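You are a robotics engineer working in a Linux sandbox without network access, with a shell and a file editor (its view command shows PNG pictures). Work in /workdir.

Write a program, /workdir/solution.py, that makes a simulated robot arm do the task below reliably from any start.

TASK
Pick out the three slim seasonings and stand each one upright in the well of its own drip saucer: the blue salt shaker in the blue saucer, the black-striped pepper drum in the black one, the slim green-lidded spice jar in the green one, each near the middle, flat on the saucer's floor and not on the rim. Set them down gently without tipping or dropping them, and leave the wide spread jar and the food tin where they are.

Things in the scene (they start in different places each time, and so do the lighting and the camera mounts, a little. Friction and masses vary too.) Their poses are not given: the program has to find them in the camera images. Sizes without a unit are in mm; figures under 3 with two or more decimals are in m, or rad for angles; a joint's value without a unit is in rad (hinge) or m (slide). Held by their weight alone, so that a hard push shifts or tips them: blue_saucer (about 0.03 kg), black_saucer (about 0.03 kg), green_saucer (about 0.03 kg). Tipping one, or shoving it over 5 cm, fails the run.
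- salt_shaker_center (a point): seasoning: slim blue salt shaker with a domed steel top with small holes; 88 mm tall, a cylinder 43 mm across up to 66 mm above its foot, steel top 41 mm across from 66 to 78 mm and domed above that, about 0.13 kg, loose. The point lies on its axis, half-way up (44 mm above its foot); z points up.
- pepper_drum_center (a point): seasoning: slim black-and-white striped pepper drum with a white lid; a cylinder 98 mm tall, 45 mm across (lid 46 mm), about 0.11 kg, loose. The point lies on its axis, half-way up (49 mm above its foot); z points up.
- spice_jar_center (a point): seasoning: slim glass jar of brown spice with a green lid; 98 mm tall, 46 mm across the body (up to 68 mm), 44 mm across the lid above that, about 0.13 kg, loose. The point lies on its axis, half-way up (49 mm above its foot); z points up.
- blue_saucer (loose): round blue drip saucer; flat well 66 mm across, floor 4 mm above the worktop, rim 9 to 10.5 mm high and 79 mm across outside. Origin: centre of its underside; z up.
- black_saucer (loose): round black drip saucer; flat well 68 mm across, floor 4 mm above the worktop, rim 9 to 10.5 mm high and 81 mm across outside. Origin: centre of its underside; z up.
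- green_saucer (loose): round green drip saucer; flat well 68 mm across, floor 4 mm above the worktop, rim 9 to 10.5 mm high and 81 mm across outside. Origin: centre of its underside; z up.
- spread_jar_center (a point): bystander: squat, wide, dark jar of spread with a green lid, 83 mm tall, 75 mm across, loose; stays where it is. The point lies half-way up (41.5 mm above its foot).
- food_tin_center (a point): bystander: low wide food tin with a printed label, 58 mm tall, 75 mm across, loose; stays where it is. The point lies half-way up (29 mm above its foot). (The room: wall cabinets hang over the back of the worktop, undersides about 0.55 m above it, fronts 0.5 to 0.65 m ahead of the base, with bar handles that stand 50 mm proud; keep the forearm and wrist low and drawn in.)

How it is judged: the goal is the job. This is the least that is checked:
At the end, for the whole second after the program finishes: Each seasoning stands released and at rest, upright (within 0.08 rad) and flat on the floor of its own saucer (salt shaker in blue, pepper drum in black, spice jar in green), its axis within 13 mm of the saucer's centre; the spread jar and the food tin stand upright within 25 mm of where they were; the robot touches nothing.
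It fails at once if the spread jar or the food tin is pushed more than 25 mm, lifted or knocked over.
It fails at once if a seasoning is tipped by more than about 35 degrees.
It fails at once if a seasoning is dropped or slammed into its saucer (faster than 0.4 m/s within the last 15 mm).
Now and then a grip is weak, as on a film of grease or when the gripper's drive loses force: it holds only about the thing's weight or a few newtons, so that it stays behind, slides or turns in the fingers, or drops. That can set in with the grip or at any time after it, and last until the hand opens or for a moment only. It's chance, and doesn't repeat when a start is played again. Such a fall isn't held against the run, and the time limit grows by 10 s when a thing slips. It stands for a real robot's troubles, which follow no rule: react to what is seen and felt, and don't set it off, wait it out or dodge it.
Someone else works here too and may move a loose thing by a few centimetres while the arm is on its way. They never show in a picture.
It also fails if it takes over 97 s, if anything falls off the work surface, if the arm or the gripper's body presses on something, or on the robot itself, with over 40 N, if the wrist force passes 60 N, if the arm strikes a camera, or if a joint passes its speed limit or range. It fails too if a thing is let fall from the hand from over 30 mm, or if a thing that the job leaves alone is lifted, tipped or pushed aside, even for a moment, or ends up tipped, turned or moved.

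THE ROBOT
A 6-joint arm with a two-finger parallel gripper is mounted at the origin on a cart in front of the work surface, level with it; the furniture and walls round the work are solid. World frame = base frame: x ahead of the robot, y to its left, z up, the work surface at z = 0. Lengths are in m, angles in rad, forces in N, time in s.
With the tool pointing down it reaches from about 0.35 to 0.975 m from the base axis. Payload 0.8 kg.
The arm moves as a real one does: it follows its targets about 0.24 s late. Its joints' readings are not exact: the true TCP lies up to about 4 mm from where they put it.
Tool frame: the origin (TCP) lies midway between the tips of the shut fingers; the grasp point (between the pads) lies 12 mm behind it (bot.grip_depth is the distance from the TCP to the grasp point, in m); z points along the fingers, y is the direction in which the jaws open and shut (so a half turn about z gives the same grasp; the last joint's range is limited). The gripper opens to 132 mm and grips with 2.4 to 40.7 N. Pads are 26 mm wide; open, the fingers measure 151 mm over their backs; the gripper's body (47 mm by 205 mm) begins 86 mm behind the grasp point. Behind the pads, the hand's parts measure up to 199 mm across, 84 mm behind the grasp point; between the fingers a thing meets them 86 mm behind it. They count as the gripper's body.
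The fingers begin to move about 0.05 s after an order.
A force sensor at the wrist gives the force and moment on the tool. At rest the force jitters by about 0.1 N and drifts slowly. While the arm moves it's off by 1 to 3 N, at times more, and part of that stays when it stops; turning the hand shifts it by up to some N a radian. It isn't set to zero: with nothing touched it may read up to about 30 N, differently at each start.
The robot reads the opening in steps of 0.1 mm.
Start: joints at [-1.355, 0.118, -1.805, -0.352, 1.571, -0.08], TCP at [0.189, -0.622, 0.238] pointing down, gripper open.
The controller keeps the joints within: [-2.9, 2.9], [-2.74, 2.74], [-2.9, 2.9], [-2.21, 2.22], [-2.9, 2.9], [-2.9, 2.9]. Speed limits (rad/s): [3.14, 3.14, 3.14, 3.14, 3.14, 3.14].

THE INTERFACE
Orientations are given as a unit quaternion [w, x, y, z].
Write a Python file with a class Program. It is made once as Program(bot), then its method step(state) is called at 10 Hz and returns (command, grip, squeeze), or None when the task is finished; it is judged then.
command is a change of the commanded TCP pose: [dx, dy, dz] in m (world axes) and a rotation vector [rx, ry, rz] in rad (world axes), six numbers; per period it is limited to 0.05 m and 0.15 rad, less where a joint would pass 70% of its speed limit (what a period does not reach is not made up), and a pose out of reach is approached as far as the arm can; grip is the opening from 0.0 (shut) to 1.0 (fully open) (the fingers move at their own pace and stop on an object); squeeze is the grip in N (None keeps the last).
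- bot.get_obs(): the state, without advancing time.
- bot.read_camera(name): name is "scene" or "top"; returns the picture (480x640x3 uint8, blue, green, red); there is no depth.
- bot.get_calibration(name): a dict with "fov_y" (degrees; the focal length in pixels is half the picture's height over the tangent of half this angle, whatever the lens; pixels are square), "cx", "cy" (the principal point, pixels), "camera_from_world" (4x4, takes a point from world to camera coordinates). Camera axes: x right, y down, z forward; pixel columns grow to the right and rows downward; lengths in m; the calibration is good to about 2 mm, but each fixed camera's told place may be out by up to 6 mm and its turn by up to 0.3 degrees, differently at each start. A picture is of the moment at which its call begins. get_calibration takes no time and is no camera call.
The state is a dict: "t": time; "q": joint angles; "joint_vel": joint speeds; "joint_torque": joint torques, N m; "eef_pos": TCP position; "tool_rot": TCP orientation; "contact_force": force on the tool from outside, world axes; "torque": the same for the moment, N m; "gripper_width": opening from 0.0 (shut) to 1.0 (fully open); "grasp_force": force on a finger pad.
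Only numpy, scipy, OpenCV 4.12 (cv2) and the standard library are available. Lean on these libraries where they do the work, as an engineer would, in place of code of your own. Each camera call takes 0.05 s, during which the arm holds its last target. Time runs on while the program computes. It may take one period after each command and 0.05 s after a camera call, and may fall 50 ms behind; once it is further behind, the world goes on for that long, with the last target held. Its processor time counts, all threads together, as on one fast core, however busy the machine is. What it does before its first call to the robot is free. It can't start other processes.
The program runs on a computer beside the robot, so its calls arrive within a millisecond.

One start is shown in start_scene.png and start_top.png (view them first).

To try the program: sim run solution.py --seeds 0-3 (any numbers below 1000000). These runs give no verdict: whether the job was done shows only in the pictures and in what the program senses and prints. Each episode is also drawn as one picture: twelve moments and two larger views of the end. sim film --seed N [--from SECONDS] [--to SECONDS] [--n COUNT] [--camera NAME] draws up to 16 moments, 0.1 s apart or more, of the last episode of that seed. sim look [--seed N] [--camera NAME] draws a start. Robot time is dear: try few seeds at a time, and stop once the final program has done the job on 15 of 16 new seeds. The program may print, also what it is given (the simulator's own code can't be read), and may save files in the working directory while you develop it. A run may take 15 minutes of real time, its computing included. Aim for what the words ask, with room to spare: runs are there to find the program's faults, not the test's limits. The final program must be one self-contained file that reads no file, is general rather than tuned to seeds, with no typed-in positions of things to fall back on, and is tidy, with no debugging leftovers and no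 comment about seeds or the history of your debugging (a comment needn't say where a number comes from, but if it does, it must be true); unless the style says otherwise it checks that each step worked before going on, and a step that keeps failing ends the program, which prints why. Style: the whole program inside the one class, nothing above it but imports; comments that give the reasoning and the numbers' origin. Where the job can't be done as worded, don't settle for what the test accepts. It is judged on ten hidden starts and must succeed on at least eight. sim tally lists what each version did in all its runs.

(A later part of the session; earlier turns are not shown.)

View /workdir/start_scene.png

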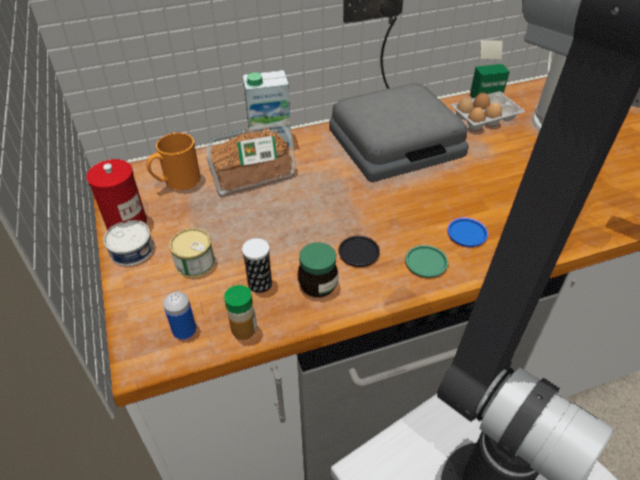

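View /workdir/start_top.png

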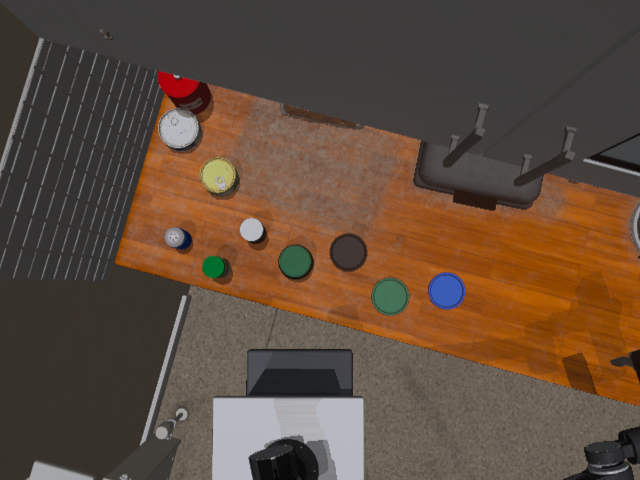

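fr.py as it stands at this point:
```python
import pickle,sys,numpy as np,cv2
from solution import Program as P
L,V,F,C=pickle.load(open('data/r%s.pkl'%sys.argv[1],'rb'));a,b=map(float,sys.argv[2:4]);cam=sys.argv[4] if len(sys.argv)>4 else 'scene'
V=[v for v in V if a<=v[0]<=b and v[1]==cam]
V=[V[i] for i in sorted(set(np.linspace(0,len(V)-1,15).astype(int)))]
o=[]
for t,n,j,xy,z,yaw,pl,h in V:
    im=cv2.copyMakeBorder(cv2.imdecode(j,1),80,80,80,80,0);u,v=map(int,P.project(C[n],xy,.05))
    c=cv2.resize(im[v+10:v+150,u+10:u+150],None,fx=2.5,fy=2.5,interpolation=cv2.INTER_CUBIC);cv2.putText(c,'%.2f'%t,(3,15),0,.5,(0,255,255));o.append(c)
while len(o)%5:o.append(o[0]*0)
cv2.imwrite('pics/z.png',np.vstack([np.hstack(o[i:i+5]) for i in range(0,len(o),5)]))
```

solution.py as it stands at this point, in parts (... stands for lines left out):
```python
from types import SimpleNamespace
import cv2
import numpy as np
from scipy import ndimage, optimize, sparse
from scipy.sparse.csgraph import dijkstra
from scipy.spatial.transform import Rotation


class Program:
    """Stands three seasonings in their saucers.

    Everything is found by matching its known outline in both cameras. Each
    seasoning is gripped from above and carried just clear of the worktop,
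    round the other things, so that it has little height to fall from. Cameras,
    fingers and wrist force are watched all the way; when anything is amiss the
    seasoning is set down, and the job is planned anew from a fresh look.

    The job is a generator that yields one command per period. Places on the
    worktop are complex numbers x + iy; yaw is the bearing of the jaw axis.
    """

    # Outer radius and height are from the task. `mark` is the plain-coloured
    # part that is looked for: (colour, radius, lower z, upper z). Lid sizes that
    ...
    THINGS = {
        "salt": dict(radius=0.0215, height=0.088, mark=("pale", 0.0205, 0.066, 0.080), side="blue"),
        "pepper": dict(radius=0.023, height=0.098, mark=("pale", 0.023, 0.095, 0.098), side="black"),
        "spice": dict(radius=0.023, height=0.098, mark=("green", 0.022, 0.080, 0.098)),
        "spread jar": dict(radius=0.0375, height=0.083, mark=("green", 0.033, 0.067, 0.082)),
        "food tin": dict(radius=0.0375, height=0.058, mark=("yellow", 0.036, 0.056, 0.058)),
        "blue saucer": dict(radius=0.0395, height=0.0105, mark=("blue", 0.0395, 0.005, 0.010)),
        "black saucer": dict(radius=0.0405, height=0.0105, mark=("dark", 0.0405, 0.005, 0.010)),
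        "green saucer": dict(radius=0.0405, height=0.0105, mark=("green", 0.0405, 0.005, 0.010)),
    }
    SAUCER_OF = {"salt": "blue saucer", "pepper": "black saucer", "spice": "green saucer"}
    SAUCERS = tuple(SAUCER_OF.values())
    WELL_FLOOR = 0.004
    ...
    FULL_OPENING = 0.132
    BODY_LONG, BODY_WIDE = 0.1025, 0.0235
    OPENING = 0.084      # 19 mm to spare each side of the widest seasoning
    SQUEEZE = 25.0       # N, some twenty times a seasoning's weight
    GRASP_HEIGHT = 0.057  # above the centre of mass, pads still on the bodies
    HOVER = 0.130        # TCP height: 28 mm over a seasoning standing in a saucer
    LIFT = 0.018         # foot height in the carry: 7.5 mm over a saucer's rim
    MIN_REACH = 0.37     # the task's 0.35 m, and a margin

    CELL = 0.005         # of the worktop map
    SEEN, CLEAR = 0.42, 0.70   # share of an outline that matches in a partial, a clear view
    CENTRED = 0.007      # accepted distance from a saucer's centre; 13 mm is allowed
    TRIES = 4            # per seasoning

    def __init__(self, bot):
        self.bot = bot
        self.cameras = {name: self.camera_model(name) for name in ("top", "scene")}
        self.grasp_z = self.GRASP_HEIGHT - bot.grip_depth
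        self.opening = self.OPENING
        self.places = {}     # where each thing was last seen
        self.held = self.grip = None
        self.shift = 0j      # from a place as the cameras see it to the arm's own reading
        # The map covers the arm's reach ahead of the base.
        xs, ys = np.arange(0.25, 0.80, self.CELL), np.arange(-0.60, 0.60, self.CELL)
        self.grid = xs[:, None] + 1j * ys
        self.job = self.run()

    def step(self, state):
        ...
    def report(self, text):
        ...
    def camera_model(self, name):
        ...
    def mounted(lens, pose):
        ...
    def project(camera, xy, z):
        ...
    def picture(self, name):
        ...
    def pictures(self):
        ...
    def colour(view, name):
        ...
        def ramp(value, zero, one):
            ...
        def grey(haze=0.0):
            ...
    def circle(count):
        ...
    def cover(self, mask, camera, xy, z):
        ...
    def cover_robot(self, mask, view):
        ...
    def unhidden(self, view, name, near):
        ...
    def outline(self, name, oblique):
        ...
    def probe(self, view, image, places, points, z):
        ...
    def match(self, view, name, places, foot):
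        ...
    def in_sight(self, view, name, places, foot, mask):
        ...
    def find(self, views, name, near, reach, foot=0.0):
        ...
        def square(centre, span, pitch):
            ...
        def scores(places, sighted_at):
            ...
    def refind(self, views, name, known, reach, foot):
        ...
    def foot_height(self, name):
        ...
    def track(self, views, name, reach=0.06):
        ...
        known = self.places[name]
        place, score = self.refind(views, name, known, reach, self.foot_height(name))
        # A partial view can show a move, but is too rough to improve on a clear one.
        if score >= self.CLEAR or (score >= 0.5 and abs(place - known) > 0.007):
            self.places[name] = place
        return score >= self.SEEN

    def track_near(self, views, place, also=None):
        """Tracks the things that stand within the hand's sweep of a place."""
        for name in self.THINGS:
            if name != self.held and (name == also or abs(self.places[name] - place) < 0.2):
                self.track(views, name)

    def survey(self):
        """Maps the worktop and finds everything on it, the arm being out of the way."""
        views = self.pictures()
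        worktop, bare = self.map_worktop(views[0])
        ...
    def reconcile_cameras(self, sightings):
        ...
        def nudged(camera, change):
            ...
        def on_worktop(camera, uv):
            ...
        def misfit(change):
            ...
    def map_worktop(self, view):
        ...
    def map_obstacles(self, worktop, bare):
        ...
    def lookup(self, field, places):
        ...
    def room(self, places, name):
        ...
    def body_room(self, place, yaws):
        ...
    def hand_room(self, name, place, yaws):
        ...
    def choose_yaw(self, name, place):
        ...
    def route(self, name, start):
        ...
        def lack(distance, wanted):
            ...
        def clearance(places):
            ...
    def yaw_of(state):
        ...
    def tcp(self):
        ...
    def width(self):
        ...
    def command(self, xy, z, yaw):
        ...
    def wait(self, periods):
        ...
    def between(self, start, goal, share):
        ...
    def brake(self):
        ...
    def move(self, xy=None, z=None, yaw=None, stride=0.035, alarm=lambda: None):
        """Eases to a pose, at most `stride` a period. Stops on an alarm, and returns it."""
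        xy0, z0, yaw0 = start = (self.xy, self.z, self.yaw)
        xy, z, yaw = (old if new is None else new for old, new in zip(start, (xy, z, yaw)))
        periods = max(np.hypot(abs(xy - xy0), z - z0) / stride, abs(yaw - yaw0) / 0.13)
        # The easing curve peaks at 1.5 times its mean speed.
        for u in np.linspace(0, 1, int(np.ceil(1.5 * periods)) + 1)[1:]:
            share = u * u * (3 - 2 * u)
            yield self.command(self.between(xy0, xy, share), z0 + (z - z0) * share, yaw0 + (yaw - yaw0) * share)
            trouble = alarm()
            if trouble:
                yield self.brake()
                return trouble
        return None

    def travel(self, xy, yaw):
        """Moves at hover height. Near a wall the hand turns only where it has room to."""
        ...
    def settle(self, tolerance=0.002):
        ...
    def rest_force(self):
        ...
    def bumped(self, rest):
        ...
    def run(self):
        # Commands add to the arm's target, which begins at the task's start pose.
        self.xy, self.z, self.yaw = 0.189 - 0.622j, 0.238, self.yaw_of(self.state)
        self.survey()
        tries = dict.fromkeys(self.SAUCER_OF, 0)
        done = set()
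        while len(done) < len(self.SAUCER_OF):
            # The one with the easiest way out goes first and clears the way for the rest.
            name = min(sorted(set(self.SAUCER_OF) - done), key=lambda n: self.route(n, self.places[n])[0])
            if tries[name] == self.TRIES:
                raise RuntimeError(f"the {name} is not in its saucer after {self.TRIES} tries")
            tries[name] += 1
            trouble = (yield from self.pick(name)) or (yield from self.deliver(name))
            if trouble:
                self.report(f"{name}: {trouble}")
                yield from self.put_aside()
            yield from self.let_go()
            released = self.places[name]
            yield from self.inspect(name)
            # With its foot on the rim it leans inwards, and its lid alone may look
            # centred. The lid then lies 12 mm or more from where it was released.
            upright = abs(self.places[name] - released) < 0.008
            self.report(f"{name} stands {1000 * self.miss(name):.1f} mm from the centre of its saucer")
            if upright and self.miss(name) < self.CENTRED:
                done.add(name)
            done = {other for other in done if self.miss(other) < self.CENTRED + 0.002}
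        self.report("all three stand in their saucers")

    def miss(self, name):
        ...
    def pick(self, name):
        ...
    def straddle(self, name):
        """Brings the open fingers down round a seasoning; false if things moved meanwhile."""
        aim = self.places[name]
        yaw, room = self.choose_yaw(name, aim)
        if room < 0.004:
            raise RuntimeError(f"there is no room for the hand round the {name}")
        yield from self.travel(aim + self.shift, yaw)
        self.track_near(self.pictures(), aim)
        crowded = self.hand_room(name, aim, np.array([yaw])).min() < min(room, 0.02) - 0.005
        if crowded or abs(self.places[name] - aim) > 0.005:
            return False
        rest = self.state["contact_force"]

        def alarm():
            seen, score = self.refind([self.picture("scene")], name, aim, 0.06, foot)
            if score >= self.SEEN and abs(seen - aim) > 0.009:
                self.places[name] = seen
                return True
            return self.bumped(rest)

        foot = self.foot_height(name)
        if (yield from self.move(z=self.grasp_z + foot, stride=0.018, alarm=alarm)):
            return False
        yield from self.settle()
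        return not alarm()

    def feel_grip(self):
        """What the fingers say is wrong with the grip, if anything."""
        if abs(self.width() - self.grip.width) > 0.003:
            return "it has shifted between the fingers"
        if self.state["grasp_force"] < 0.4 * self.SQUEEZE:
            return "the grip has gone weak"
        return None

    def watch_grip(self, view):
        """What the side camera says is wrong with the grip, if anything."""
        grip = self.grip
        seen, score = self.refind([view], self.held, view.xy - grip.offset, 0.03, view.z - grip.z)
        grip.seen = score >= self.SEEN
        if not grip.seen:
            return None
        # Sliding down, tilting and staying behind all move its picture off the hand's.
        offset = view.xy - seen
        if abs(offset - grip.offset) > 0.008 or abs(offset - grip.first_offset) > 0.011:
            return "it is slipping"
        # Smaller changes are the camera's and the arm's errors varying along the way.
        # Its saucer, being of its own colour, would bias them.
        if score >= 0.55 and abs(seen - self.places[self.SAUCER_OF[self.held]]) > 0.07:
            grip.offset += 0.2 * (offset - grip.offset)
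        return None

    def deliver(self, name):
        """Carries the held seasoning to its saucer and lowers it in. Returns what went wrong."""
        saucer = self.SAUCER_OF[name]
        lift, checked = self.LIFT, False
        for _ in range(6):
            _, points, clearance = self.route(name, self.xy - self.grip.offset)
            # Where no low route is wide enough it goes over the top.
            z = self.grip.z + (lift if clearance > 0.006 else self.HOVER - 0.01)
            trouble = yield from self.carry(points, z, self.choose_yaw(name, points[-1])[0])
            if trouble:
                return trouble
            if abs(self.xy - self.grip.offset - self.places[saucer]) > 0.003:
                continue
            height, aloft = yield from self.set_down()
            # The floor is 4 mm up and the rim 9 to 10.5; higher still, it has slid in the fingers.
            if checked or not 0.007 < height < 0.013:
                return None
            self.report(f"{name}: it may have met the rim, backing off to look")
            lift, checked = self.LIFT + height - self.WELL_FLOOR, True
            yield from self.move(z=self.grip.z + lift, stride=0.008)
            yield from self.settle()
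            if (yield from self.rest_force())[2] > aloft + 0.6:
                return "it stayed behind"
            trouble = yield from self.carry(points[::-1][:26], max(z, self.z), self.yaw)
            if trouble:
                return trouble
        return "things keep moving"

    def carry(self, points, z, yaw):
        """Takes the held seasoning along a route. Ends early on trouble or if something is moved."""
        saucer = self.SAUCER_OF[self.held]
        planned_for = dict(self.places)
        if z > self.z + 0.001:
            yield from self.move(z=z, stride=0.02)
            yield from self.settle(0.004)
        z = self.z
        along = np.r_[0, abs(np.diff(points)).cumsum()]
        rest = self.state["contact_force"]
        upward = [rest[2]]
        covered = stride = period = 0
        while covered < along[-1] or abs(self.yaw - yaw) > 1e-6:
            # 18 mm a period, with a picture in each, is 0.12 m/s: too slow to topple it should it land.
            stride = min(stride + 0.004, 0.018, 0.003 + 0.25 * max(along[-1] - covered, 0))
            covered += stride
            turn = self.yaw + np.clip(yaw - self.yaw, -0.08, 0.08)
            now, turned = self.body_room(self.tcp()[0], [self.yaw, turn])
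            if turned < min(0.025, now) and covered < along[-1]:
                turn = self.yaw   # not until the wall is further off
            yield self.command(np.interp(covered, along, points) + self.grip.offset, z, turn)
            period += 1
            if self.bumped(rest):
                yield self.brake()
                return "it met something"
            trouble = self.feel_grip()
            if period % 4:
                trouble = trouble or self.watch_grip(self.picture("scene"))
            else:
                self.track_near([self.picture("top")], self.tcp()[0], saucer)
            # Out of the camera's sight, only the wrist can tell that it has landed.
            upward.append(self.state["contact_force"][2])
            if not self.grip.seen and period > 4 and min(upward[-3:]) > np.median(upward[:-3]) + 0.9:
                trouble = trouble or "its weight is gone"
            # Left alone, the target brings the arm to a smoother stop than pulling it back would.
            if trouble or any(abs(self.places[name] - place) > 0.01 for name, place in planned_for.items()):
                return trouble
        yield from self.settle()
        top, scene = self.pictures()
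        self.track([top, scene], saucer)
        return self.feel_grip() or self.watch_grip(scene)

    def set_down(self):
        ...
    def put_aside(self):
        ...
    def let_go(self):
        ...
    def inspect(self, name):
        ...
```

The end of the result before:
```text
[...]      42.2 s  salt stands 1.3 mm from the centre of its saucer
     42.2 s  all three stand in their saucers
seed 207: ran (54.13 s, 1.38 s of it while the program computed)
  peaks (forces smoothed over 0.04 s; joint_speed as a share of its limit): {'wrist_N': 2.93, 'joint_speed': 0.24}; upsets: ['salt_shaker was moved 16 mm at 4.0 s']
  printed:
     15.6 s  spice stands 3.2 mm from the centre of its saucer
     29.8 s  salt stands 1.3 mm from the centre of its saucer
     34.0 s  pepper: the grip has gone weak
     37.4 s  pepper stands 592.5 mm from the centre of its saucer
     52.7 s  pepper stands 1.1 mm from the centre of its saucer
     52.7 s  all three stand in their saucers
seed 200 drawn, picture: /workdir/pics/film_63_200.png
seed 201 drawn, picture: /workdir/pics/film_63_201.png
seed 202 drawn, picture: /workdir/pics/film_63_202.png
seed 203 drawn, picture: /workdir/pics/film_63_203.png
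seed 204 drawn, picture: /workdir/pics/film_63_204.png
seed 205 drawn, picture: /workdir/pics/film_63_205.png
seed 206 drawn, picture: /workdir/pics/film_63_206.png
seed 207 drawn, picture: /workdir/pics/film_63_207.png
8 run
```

```bash
cd /workdir; sim film --seed 205 --from 22 --to 37 --n 16 --camera scene; sim run solution.py --seeds 208-215
```

```text
picture: /workdir/pics/part_0_205.png
seed 208: ran (48.91 s, 3.26 s of it while the program computed)
  peaks (forces smoothed over 0.04 s; joint_speed as a share of its limit): {'wrist_N': 3.08, 'joint_speed': 0.24}
  printed:
     19.5 s  spice stands 2.6 mm from the centre of its saucer
     33.5 s  salt stands 1.8 mm from the centre of its saucer
     47.5 s  pepper stands 2.7 mm from the centre of its saucer
     47.5 s  all three stand in their saucers
seed 209: ran (44.33 s, 1.07 s of it while the program computed)
  peaks (forces smoothed over 0.04 s; joint_speed as a share of its limit): {'wrist_N': 2.89, 'joint_speed': 0.27}
  printed:
     16.4 s  salt stands 1.8 mm from the centre of its saucer
     28.8 s  spice stands 3.3 mm from the centre of its saucer
     42.9 s  pepper stands 1.2 mm from the centre of its saucer
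     42.9 s  all three stand in their saucers
seed 210: ran (42.18 s, 1.27 s of it while the program computed)
  peaks (forces smoothed over 0.04 s; joint_speed as a share of its limit): {'wrist_N': 3.18, 'joint_speed': 0.24}; upsets: ['salt_shaker was moved 23 mm at 4.2 s']
  printed:
     14.7 s  spice stands 3.1 mm from the centre of its saucer
     28.4 s  pepper stands 1.7 mm from the centre of its saucer
     40.8 s  salt stands 3.2 mm from the centre of its saucer
     40.8 s  all three stand in their saucers
seed 211: stopped at 52.76 s: the program took too long in real time, or broke the connection (52.76 s, 1.06 s of it while the program computed)
  peaks (forces smoothed over 0.04 s; joint_speed as a share of its limit): {'wrist_N': 4.13, 'joint_speed': 0.27}; upsets: ['salt_shaker was moved 22 mm at 3.8 s']
  printed:
      4.8 s  salt: something has moved, aiming again
     16.1 s  salt stands 2.3 mm from the centre of its saucer
     31.4 s  spice stands 3.7 mm from the centre of its saucer
     35.1 s  pepper: the grip has gone weak
     38.1 s  pepper stands 476.1 mm from the centre of its saucer
     52.7 s  pepper stands 1.9 mm from the centre of its saucer
     52.7 s  all three stand in their saucers
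seed 212: ran (46.42 s, 0.52 s of it while the program computed)
  peaks (forces smoothed over 0.04 s; joint_speed as a share of its limit): {'wrist_N': 2.53, 'joint_speed': 0.27}
  printed:
     14.9 s  spice stands 3.9 mm from the centre of its saucer
     30.1 s  salt stands 2.2 mm from the centre of its saucer
     45.0 s  pepper stands 2.1 mm from the centre of its saucer
     45.0 s  all three stand in their saucers
seed 213: ran (46.91 s, 0.96 s of it while the program computed)
  peaks (forces smoothed over 0.04 s; joint_speed as a share of its limit): {'wrist_N': 3.25, 'joint_speed': 0.24}
  printed:
     15.3 s  salt stands 1.7 mm from the centre of its saucer
     29.9 s  pepper stands 2.2 mm from the centre of its saucer
     45.5 s  spice stands 2.6 mm from the centre of its saucer
     45.5 s  all three stand in their saucers
seed 214: ran (46.54 s, 0.89 s of it while the program computed)
  peaks (forces smoothed over 0.04 s; joint_speed as a share of its limit): {'wrist_N': 3.24, 'joint_speed': 0.24}; upsets: ['salt_shaker was moved 24 mm at 4.0 s']
  printed:
     14.9 s  pepper stands 2.5 mm from the centre of its saucer
     29.5 s  spice stands 3.4 mm from the centre of its saucer
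     45.1 s  salt stands 2.0 mm from the centre of its saucer
     45.1 s  all three stand in their saucers
seed 215: ran (46.34 s, 0.39 s of it while the program computed)
  peaks (forces smoothed over 0.04 s; joint_speed as a share of its limit): {'wrist_N': 3.43, 'joint_speed': 0.25}; upsets: ['salt_shaker was moved 25 mm at 3.0 s']
  printed:
     16.1 s  pepper stands 1.7 mm from the centre of its saucer
     29.2 s  salt stands 1.8 mm from the centre of its saucer
     44.9 s  spice stands 2.5 mm from the centre of its saucer
     44.9 s  all three stand in their saucers
seed 208 drawn, picture: /workdir/pics/film_71_208.png
seed 209 drawn, picture: /workdir/pics/film_71_209.png
seed 210 drawn, picture: /workdir/pics/film_71_210.png
seed 211 drawn, picture: /workdir/pics/film_71_211.png
seed 212 drawn, picture: /workdir/pics/film_71_212.png
seed 213 drawn, picture: /workdir/pics/film_71_213.png
seed 214 drawn, picture: /workdir/pics/film_71_214.png
seed 215 drawn, picture: /workdir/pics/film_71_215.png
8 run
```

```bash
cd /workdir; ls -l --time-style=full-iso pics | grep -E 'film_(63|71)|part'; sim tally solution.py; uptime; time sim run solution.py --seeds 211
```

View /workdir/pics/part_0_205.png

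View /workdir/pics/film_71_211.png

```text
-rw-r--r-- 1 agent agent 1050504 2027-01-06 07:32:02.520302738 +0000 film_63_200.png
-rw-r--r-- 1 agent agent 1045213 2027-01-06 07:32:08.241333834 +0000 film_63_201.png
-rw-r--r-- 1 agent agent  980491 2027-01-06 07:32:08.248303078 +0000 film_63_202.png
-rw-r--r-- 1 agent agent 1046776 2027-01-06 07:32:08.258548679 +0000 film_63_203.png
-rw-r--r-- 1 agent agent 1079346 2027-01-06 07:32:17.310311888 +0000 film_63_204.png
-rw-r--r-- 1 agent agent 1022122 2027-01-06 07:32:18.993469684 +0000 film_63_205.png
-rw-r--r-- 1 agent agent  981110 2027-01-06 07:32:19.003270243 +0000 film_63_206.png
-rw-r--r-- 1 agent agent 1029661 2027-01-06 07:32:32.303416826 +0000 film_63_207.png
-rw-r--r-- 1 agent agent 1068179 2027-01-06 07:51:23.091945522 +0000 film_71_208.png
-rw-r--r-- 1 agent agent  982374 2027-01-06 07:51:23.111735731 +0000 film_71_209.png
-rw-r--r-- 1 agent agent 1057799 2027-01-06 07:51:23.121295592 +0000 film_71_210.png
-rw-r--r-- 1 agent agent 1039333 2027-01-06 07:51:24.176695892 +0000 film_71_211.png
-rw-r--r-- 1 agent agent  976573 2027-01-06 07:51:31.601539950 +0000 film_71_212.png
-rw-r--r-- 1 agent agent 1059248 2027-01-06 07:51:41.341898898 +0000 film_71_213.png
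-rw-r--r-- 1 agent agent 1057691 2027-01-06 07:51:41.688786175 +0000 film_71_214.png
-rw-r--r-- 1 agent agent  953916 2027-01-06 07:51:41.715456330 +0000 film_71_215.png
-rw-r--r-- 1 agent agent  586953 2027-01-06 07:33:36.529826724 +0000 part_0_205.png
version 1, cap.py: 36 runs, on seeds 0-11,100-123; peak wrist force 1 N, highest fall 0 mm, largest shift of a thing to be left alone 0 mm
version 2, probe.py: 1 runs, on seeds 0; peak wrist force 2 N, highest fall 0 mm, largest shift of a thing to be left alone 0 mm
version 3, dev.py: 1 runs, on seeds 0; peak wrist force 1 N, highest fall 0 mm, largest shift of a thing to be left alone 0 mm
version 4, dev.py: 1 runs, on seeds 0; peak wrist force 4 N, highest fall 0 mm, largest shift of a thing to be left alone 0 mm
version 5, dev.py: 8 runs, on seeds 0-7; peak wrist force 5 N, highest fall 0 mm, largest shift of a thing to be left alone 0 mm
version 6, dev.py: 6 runs, on seeds 6-11; peak wrist force 4 N, highest fall 0 mm, largest shift of a thing to be left alone 0 mm
version 7, inj.py: 2 runs, on seeds 0-1; peak wrist force 4 N, highest fall 7 mm, largest shift of a thing to be left alone 0 mm
version 8, solution.py as it stands: 16 runs, on seeds 200-215; peak wrist force 4 N, highest fall 0 mm, largest shift of a thing to be left alone 0 mm
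 07:52:31 up  1:39,  0 users,  load average: 2.16, 5.00, 5.60
seed 211: ran (46.83 s, 0.28 s of it while the program computed)
  peaks (forces smoothed over 0.04 s; joint_speed as a share of its limit): {'wrist_N': 3.93, 'joint_speed': 0.27}; upsets: ['salt_shaker was moved 22 mm at 3.0 s']
  printed:
      4.1 s  salt: something has moved, aiming again
     15.4 s  salt stands 1.8 mm from the centre of its saucer
     30.7 s  spice stands 3.2 mm from the centre of its saucer
     45.4 s  pepper stands 1.7 mm from the centre of its saucer
     45.4 s  all three stand in their saucers
seed 211 drawn, picture: /workdir/pics/film_72_211.png
1 run

real	8m32.590s
user	0m0.032s
sys	0m0.003s
```

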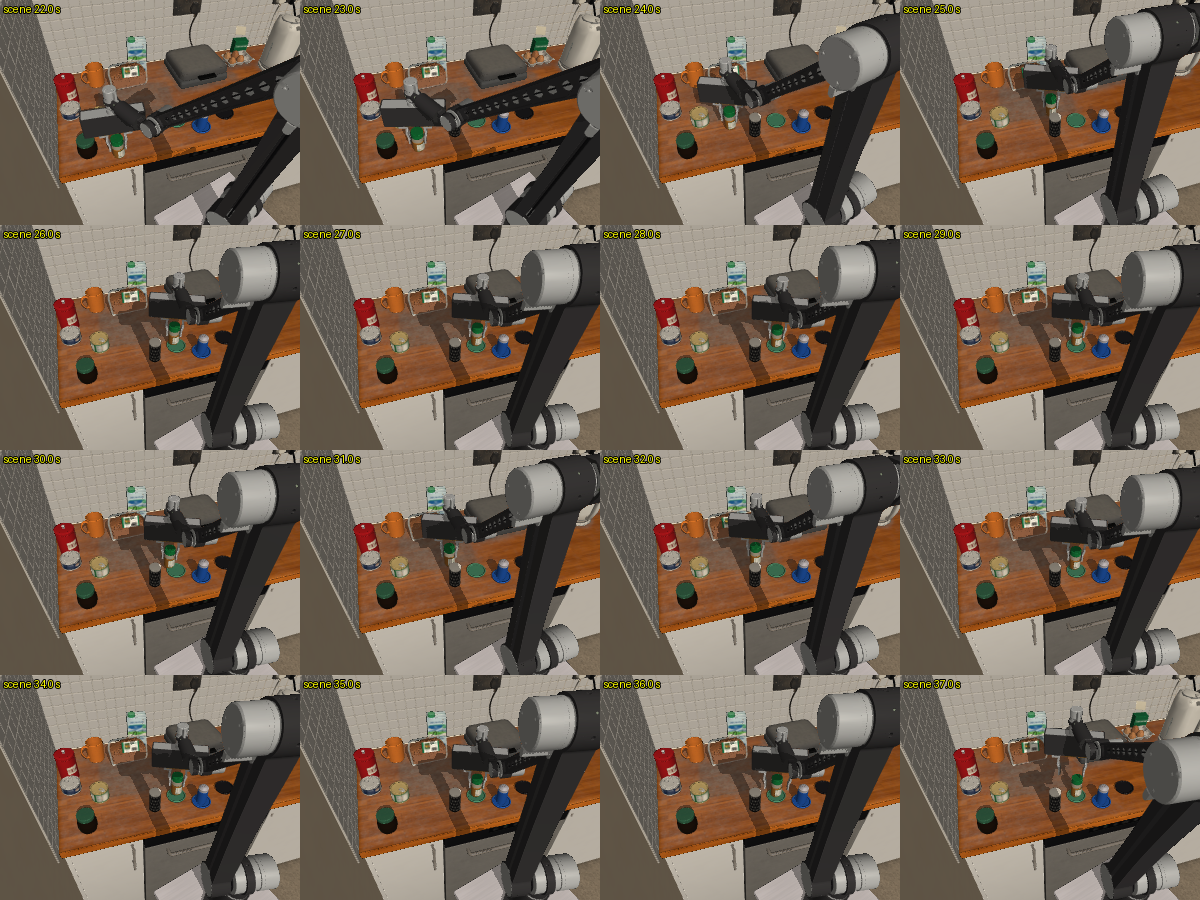

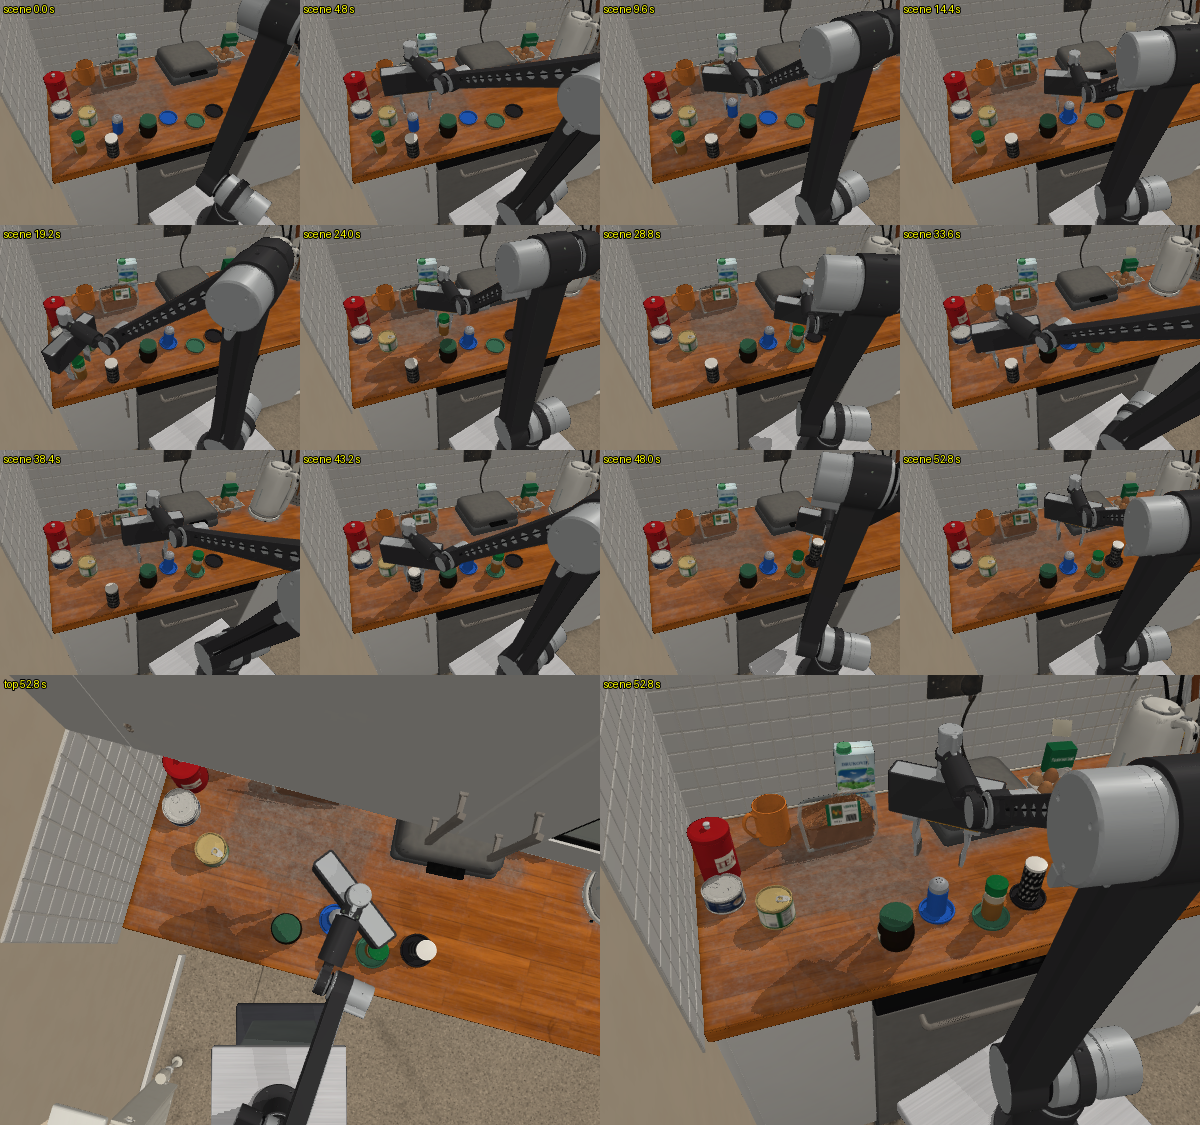

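```bash
cd /workdir; for d in $(ls -dtr /tmp/bash_jobs.*/*); do [ -f $d/rc ] && { t=$(( $(stat -c %Y $d/rc) - $(stat -c %Y $d/pid) )); [ $t -gt 40 ] && echo $t $(grep -c '^seed.*: ' $d/stdout) $(grep -m1 '^seed' $d/stdout | cut -c1-30); }; done
cat > tm.py <<'E'
import numpy as np,time
class Program:
    def __init__(s,bot):
        s.n=0
        for n in('scene','top')*4:
            t=time.time();bot.read_camera(n);print(n,round(time.time()-t,2),end='; ')
        s.t=time.time()
    def step(s,st):
        s.n+=1
        if s.n>15: print('per step',(time.time()-s.t)/15);return None
        return np.zeros(6),1.,None
E
time sim run tm.py --seeds 211; time sim run tm.py --seeds 208-211
```

```text
seed 211: ran (3.2 s)
  peaks (forces smoothed over 0.04 s; joint_speed as a share of its limit): {'wrist_N': 1.18, 'joint_speed': 0.01}
  printed:
    scene 2.14; top 1.11; scene 2.73; top 1.03; scene 2.62; top 0.96; scene 2.96; top 1.03; per step 0.08037435213724772
seed 211 drawn, picture: /workdir/pics/film_73_211.png
1 run
seed 208: ran (3.2 s)
  peaks (forces smoothed over 0.04 s; joint_speed as a share of its limit): {'wrist_N': 1.18, 'joint_speed': 0.01}
  printed:
    scene 4.79; top 1.47; scene 1.35; top 0.95; scene 0.95; top 0.96; scene 1.11; top 1.01; per step 0.047176631291707356
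seed 209: ran (3.2 s)
  peaks (forces smoothed over 0.04 s; joint_speed as a share of its limit): {'wrist_N': 1.18, 'joint_speed': 0.01}
  printed:
    scene 4.34; top 1.5; scene 0.9; top 0.99; scene 0.83; top 0.78; scene 0.88; top 0.76; per step 0.07872397104899088
seed 210: ran (3.2 s)
  peaks (forces smoothed over 0.04 s; joint_speed as a share of its limit): {'wrist_N': 1.18, 'joint_speed': 0.01}
  printed:
    scene 4.83; top 3.91; scene 3.01; top 0.99; scene 2.63; top 0.97; scene 2.67; top 0.82; per step 0.07050681114196777
seed 211: ran (3.2 s)
  peaks (forces smoothed over 0.04 s; joint_speed as a share of its limit): {'wrist_N': 1.18, 'joint_speed': 0.01}
  printed:
    scene 2.65; top 0.12; scene 0.08; top 0.07; scene 0.06; top 0.07; scene 0.07; top 0.06; per step 0.1149741808573405
seed 208 drawn, picture: /workdir/pics/film_77_208.png
seed 209 drawn, picture: /workdir/pics/film_77_209.png
seed 210 drawn, picture: /workdir/pics/film_77_210.png
seed 211 drawn, picture: /workdir/pics/film_77_211.png
4 run

real	0m29.118s
user	0m0.034s
sys	0m0.009s

real	0m37.402s
user	0m0.039s
sys	0m0.009s
```

```bash
cd /workdir; python3 - <<'E'
s=open('solution.py').read()
def rep(a,b):
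    global s
    assert s.count(a)==1,a
    s=s.replace(a,b)
def block(a,b,new):
    global s
    i=s.index(a);j=s.index(b,i);s=s[:i]+new+s[j:]
rep('''        self.bot = bot
''','''        cv2.setNumThreads(1)   # the images are small, and every thread's time counts
        self.bot = bot
''')
rep('''round the other things, so that it has little height to fall from. Cameras,
    fingers and wrist force are watched all the way; when anything is amiss the
    seasoning is set down, and the job is planned anew from a fresh look.
''','''round the other things, so that it has little height to fall from. Fingers
    and wrist force are watched all the way, the cameras at intervals, since a
    picture costs seconds of real time. When anything is amiss the seasoning is
    set down, and the job is planned anew from a fresh look.
''')
block('''        def alarm():
            seen, score''','''    def feel_grip(''','''        z = self.grasp_z + self.foot_height(name)
        if (yield from self.move(z=z, stride=0.012, alarm=lambda: self.bumped(rest))):
            return False
        yield from self.settle()
        seen, score = self.refind([self.picture("scene")], name, aim, 0.06, self.foot_height(name))
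        if score >= self.SEEN and abs(seen - aim) > 0.009:
            self.places[name] = seen
            return False
        return not self.bumped(rest)

''')
rep('''        rest = self.state["contact_force"]

        z = self.grasp_z''','''        rest = self.state["contact_force"]
        z = self.grasp_z''')
rep("grip.offset += 0.2 *","grip.offset += 0.5 *")
block('''        covered = stride = period = 0''','''            # Left alone, the target''','''        covered = stride = unwatched = 0
        # Looks from above, by distance still to go: one on leaving, one just before the hand hides the saucer.
        looks = [np.inf, 0.15] if abs(points[-1] - points[0]) > 0.2 else [np.inf]
        while covered < along[-1] or abs(self.yaw - yaw) > 1e-6:
            # 12 mm a period is 0.12 m/s: too slow to topple it should it land.
            stride = min(stride + 0.002, 0.012, 0.002 + 0.18 * max(along[-1] - covered, 0))
            covered += stride
            turn = self.yaw + np.clip(yaw - self.yaw, -0.06, 0.06)
            now, turned = self.body_room(self.tcp()[0], [self.yaw, turn])
            if turned < min(0.025, now) and covered < along[-1]:
                turn = self.yaw   # not until the wall is further off
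            yield self.command(np.interp(covered, along, points) + self.grip.offset, z, turn)
            if self.bumped(rest):
                yield self.brake()
                return "it met something"
            trouble = self.feel_grip()
            # Landing takes its weight of over 1 N off the wrist. Motion alone was seen to
            # fake up to 0.6 N, so that calls for a picture, and more is believed without one.
            upward.append(self.state["contact_force"][2])
            relief = min(upward[-3:]) - np.median(upward[:-3] or upward)
            unwatched += 1
            if not trouble and unwatched >= (2 if relief > 0.6 else 6):
                unwatched = 0
                trouble = self.watch_grip(self.picture("scene"))
                if relief > 0.9 and not self.grip.seen:
                    trouble = "its weight is gone"
            elif not trouble and looks and abs(self.tcp()[0] - points[-1]) < looks[0]:
                looks.pop(0)
                self.track_near([self.picture("top")], points)
''')
rep('''    def track_near(self, views, place, also=None):
        """Tracks the things that stand within the hand's sweep of a place."""
        for name in self.THINGS:
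            if name != self.held and (name == also or abs(self.places[name] - place) < 0.2):
''','''    def track_near(self, views, places):
        """Tracks the things that stand within the hand's sweep of any of these places."""
        for name in self.THINGS:
            if name != self.held and np.min(abs(self.places[name] - places)) < 0.16:
''')
rep('''            lift, checked = self.LIFT + height - self.WELL_FLOOR, True
            yield from self.move(z=self.grip.z + lift, stride=0.008)
''','''            checked, early, aim = True, height - self.WELL_FLOOR, self.places[saucer]
            yield from self.move(z=self.grip.z + self.LIFT + early, stride=0.008)
''')
rep('''            if trouble:
                return trouble
        return "things keep moving"''','''            if trouble:
                return trouble
            if abs(self.places[saucer] - aim) < 0.005:
                # The saucer is where it was thought to be, so the seasoning has slid down a little.
                self.grip.z += early
                self.grip.offset = self.grip.first_offset
        return "things keep moving"''')
rep("lift, checked = self.LIFT, False","checked = False")
rep("(lift if clearance","(self.LIFT if clearance")
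rep('''        upward = [rest[2]]
''','''        upward = [rest[2]] * 3
''')
rep("np.median(upward[:-3] or upward)","np.median(upward[:-3])")
open('solution.py','w').write(s)
E
sed -i "s/print('key',s.key,/print('pics',len(s.V),'wall',round(_t.time()-s.t0),'key',s.key,/; s/s.L=\[\];/s.t0=_t.time();s.L=[];/" tail.txt
sed -i 's/(s.grip.width+.0006)/(s.grip.width+.0012)/' inj.txt
rm data/r*.pkl; cat solution.py tail.txt inj.txt > inj.py; time sim run inj.py --seeds 2-3; awk 'length>120' solution.py
```

```text
seed 2: ran (68.97 s, 0.32 s of it while the program computed)
  peaks (forces smoothed over 0.04 s; joint_speed as a share of its limit): {'wrist_N': 3.82, 'joint_speed': 0.27}; upsets: ['salt_shaker was moved 19 mm at 3.1 s']
  printed:
      4.1 s  salt: something has moved, aiming again
     12.0 s  salt: it may have met the rim, backing off to look
     22.7 s  salt stands 2.0 mm from the centre of its saucer
     31.7 s  pepper: INJECTED
     38.4 s  pepper stands 4.8 mm from the centre of its saucer
     47.3 s  INJECT weak
     47.6 s  spice: it is slipping
     53.0 s  spice stands 189.8 mm from the centre of its saucer
     67.5 s  spice stands 1.8 mm from the centre of its saucer
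     67.5 s  all three stand in their saucers
    pics 75 wall 195 key 255718 shift (-1-2.2j)
seed 3: ran (84.41 s, 0.51 s of it while the program computed)
  peaks (forces smoothed over 0.04 s; joint_speed as a share of its limit): {'wrist_N': 3.61, 'joint_speed': 0.27}; upsets: ['salt_shaker was moved 25 mm at 2.8 s']
  printed:
     10.3 s  pepper: it may have met the rim, backing off to look
     11.8 s  pepper: the grip has gone weak
     18.3 s  pepper stands 6.5 mm from the centre of its saucer
     28.3 s  pepper stands 10.9 mm from the centre of its saucer
     37.9 s  pepper stands 3.7 mm from the centre of its saucer
     45.4 s  salt: INJECTED
     52.2 s  salt stands 2.2 mm from the centre of its saucer
     61.9 s  INJECT weak
     62.2 s  spice: it is slipping
     68.1 s  spice stands 185.9 mm from the centre of its saucer
     82.9 s  spice stands 2.5 mm from the centre of its saucer
     82.9 s  all three stand in their saucers
    pics 78 wall 161 key 348081 shift (-0.6+2.9j)
seed 2 drawn, picture: /workdir/pics/film_79_2.png
seed 3 drawn, picture: /workdir/pics/film_79_3.png
2 run

real	3m31.005s
user	0m0.040s
sys	0m0.013s
```

```bash
cd /workdir; sed -i 's/    TRIES = 4            # per/    TRIES = 5            # per/' solution.py; python3 -m pyflakes solution.py 2>/dev/null; time sim run solution.py --seeds 300-315 > final.txt; grep -v 'drawn\|printed' final.txt | sed 's/(forces smoothed.*limit)//; s/ from the centre of its saucer//'; sim tally solution.py | tail -1
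```

```text
seed 300: ran (42.53 s, 0.88 s of it while the program computed)
  peaks : {'wrist_N': 3.7, 'joint_speed': 0.24}; upsets: ['salt_shaker was moved 15 mm at 3.5 s']
     13.7 s  spice stands 2.4 mm
     25.9 s  salt stands 1.1 mm
     41.1 s  pepper stands 1.4 mm
     41.1 s  all three stand in their saucers
seed 301: ran (45.78 s, 0.78 s of it while the program computed)
  peaks : {'wrist_N': 4.16, 'joint_speed': 0.3}; upsets: ['salt_shaker was moved 23 mm at 2.9 s']
      4.0 s  salt: something has moved, aiming again
     16.9 s  salt stands 2.3 mm
     29.7 s  spice stands 3.4 mm
     44.4 s  pepper stands 1.1 mm
     44.4 s  all three stand in their saucers
seed 302: ran (47.63 s, 1.23 s of it while the program computed)
  peaks : {'wrist_N': 3.26, 'joint_speed': 0.35}; upsets: ['salt_shaker was moved 35 mm at 3.3 s']
      4.5 s  salt: something has moved, aiming again
     15.8 s  salt stands 2.5 mm
     29.3 s  pepper stands 1.2 mm
     46.2 s  spice stands 2.9 mm
     46.2 s  all three stand in their saucers
seed 303: ran (44.21 s, 0.81 s of it while the program computed)
  peaks : {'wrist_N': 4.23, 'joint_speed': 0.23}
     14.5 s  salt stands 1.3 mm
     28.7 s  spice stands 1.0 mm
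     42.7 s  pepper stands 2.5 mm
     42.7 s  all three stand in their saucers
seed 304: ran (44.41 s, 0.61 s of it while the program computed)
  peaks : {'wrist_N': 3.4, 'joint_speed': 0.24}
     16.5 s  pepper stands 2.8 mm
     29.1 s  salt stands 2.2 mm
     43.0 s  spice stands 3.0 mm
     43.0 s  all three stand in their saucers
seed 305: ran (50.43 s, 0.97 s of it while the program computed)
  peaks : {'wrist_N': 3.57, 'joint_speed': 0.25}; upsets: ['salt_shaker was moved 32 mm at 3.4 s']
      6.5 s  pepper: the grip has gone weak
      9.5 s  pepper stands 217.9 mm
     21.4 s  pepper stands 1.5 mm
     35.6 s  spice stands 3.4 mm
     49.0 s  salt stands 2.3 mm
     49.0 s  all three stand in their saucers
seed 306: ran (61.51 s, 0.61 s of it while the program computed)
  peaks : {'wrist_N': 2.66, 'joint_speed': 0.28}; upsets: ['salt_shaker was moved 31 mm at 3.0 s']
      4.4 s  salt: something has moved, aiming again
     18.1 s  salt stands 1.6 mm
     21.8 s  pepper: the grip has gone weak
     24.9 s  pepper stands 275.6 mm
     34.8 s  pepper: it may have met the rim, backing off to look
     44.6 s  pepper stands 2.7 mm
     60.1 s  spice stands 3.1 mm
     60.1 s  all three stand in their saucers
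seed 307: ran (43.63 s, 0.48 s of it while the program computed)
  peaks : {'wrist_N': 3.22, 'joint_speed': 0.26}
     13.2 s  spice stands 3.1 mm
     27.2 s  salt stands 2.7 mm
     42.2 s  pepper stands 1.3 mm
     42.2 s  all three stand in their saucers
seed 308: ran (51.93 s, 0.62 s of it while the program computed)
  peaks : {'wrist_N': 3.64, 'joint_speed': 0.24}; upsets: ['salt_shaker was moved 21 mm at 2.7 s']
      3.9 s  salt: something has moved, aiming again
     13.7 s  salt stands 2.6 mm
     17.0 s  pepper: the grip has gone weak
     20.4 s  pepper stands 417.0 mm
     34.6 s  pepper stands 1.6 mm
     50.5 s  spice stands 3.4 mm
     50.5 s  all three stand in their saucers
seed 309: ran (47.91 s, 0.86 s of it while the program computed)
  peaks : {'wrist_N': 2.97, 'joint_speed': 0.24}
     15.3 s  salt stands 2.4 mm
     29.9 s  pepper stands 2.3 mm
     46.5 s  spice stands 3.0 mm
     46.5 s  all three stand in their saucers
seed 310: ran (43.72 s, 0.62 s of it while the program computed)
  peaks : {'wrist_N': 3.44, 'joint_speed': 0.24}
     13.5 s  pepper stands 2.2 mm
     27.1 s  spice stands 2.5 mm
     42.3 s  salt stands 1.6 mm
     42.3 s  all three stand in their saucers
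seed 311: ran (42.93 s, 0.58 s of it while the program computed)
  peaks : {'wrist_N': 4.67, 'joint_speed': 0.24}
     14.2 s  salt stands 1.9 mm
     25.9 s  pepper stands 1.6 mm
     41.5 s  spice stands 1.4 mm
     41.5 s  all three stand in their saucers
seed 312: ran (45.94 s, 0.29 s of it while the program computed)
  peaks : {'wrist_N': 3.37, 'joint_speed': 0.25}; upsets: ['salt_shaker was moved 31 mm at 2.6 s']
      3.6 s  salt: something has moved, aiming again
     17.0 s  salt stands 3.3 mm
     30.1 s  pepper stands 1.9 mm
     44.5 s  spice stands 1.1 mm
     44.5 s  all three stand in their saucers
seed 313: ran (48.04 s, 1.34 s of it while the program computed)
  peaks : {'wrist_N': 2.58, 'joint_speed': 0.25}; upsets: ['salt_shaker was moved 16 mm at 4.3 s']
     17.4 s  pepper stands 2.0 mm
     31.5 s  salt stands 2.4 mm
     46.6 s  spice stands 3.0 mm
     46.6 s  all three stand in their saucers
seed 314: ran (56.57 s, 0.57 s of it while the program computed)
  peaks : {'wrist_N': 3.1, 'joint_speed': 0.36}; upsets: ['salt_shaker was moved 18 mm at 3.1 s']
      4.3 s  salt: something has moved, aiming again
     18.4 s  salt stands 2.6 mm
     33.9 s  spice stands 4.6 mm
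     38.2 s  pepper: the grip has gone weak
     41.5 s  pepper stands 375.1 mm
     55.2 s  pepper stands 2.2 mm
     55.2 s  all three stand in their saucers
seed 315: ran (47.49 s, 0.59 s of it while the program computed)
  peaks : {'wrist_N': 3.34, 'joint_speed': 0.25}
     16.8 s  spice stands 2.5 mm
     29.9 s  pepper stands 2.0 mm
     46.1 s  salt stands 0.8 mm
     46.1 s  all three stand in their saucers
16 run
version 11, solution.py as it stands: 16 runs, on seeds 300-315; peak wrist force 5 N, highest fall 0 mm, largest shift of a thing to be left alone 0 mm

real	14m46.425s
user	0m0.044s
sys	0m0.012s
```

```bash
cd /workdir; python3 - <<'E'
import cv2,numpy as np,re
o=[]
for f in re.findall(r'picture: (\S+)',open('final.txt').read()):
    im=cv2.imread(f);c=cv2.resize(im[830:1010,830:1110],None,fx=1.7,fy=1.7,interpolation=cv2.INTER_CUBIC);cv2.putText(c,f[-7:-4],(4,18),0,.6,(0,255,255),2);o.append(c)
cv2.imwrite('pics/z.png',np.vstack([np.hstack(o[i:i+4]) for i in range(0,16,4)]))
E
grep -n -i 'seed\|debug\|open(' solution.py; wc -l solution.py
```

View /workdir/pics/z.png

```text
806 solution.py
```

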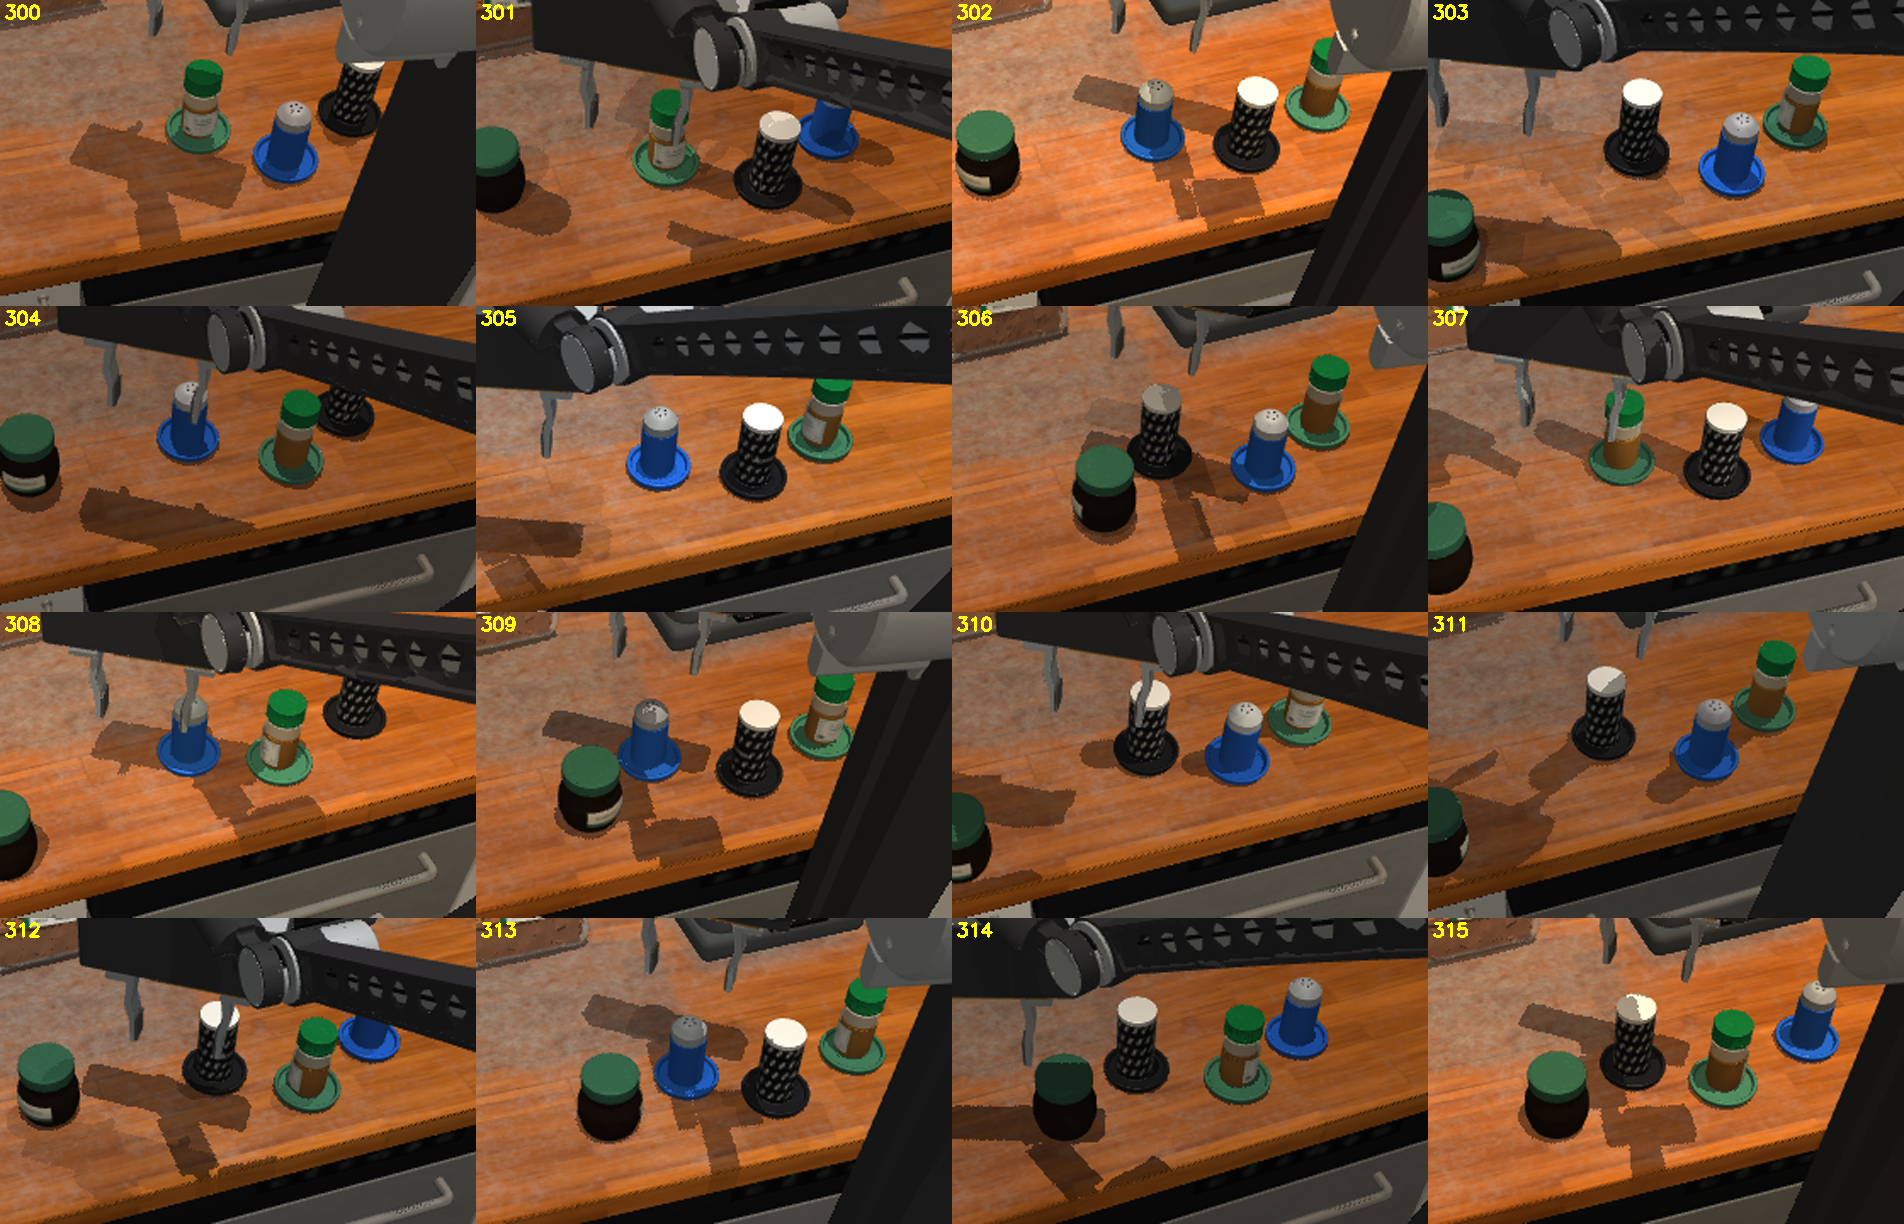

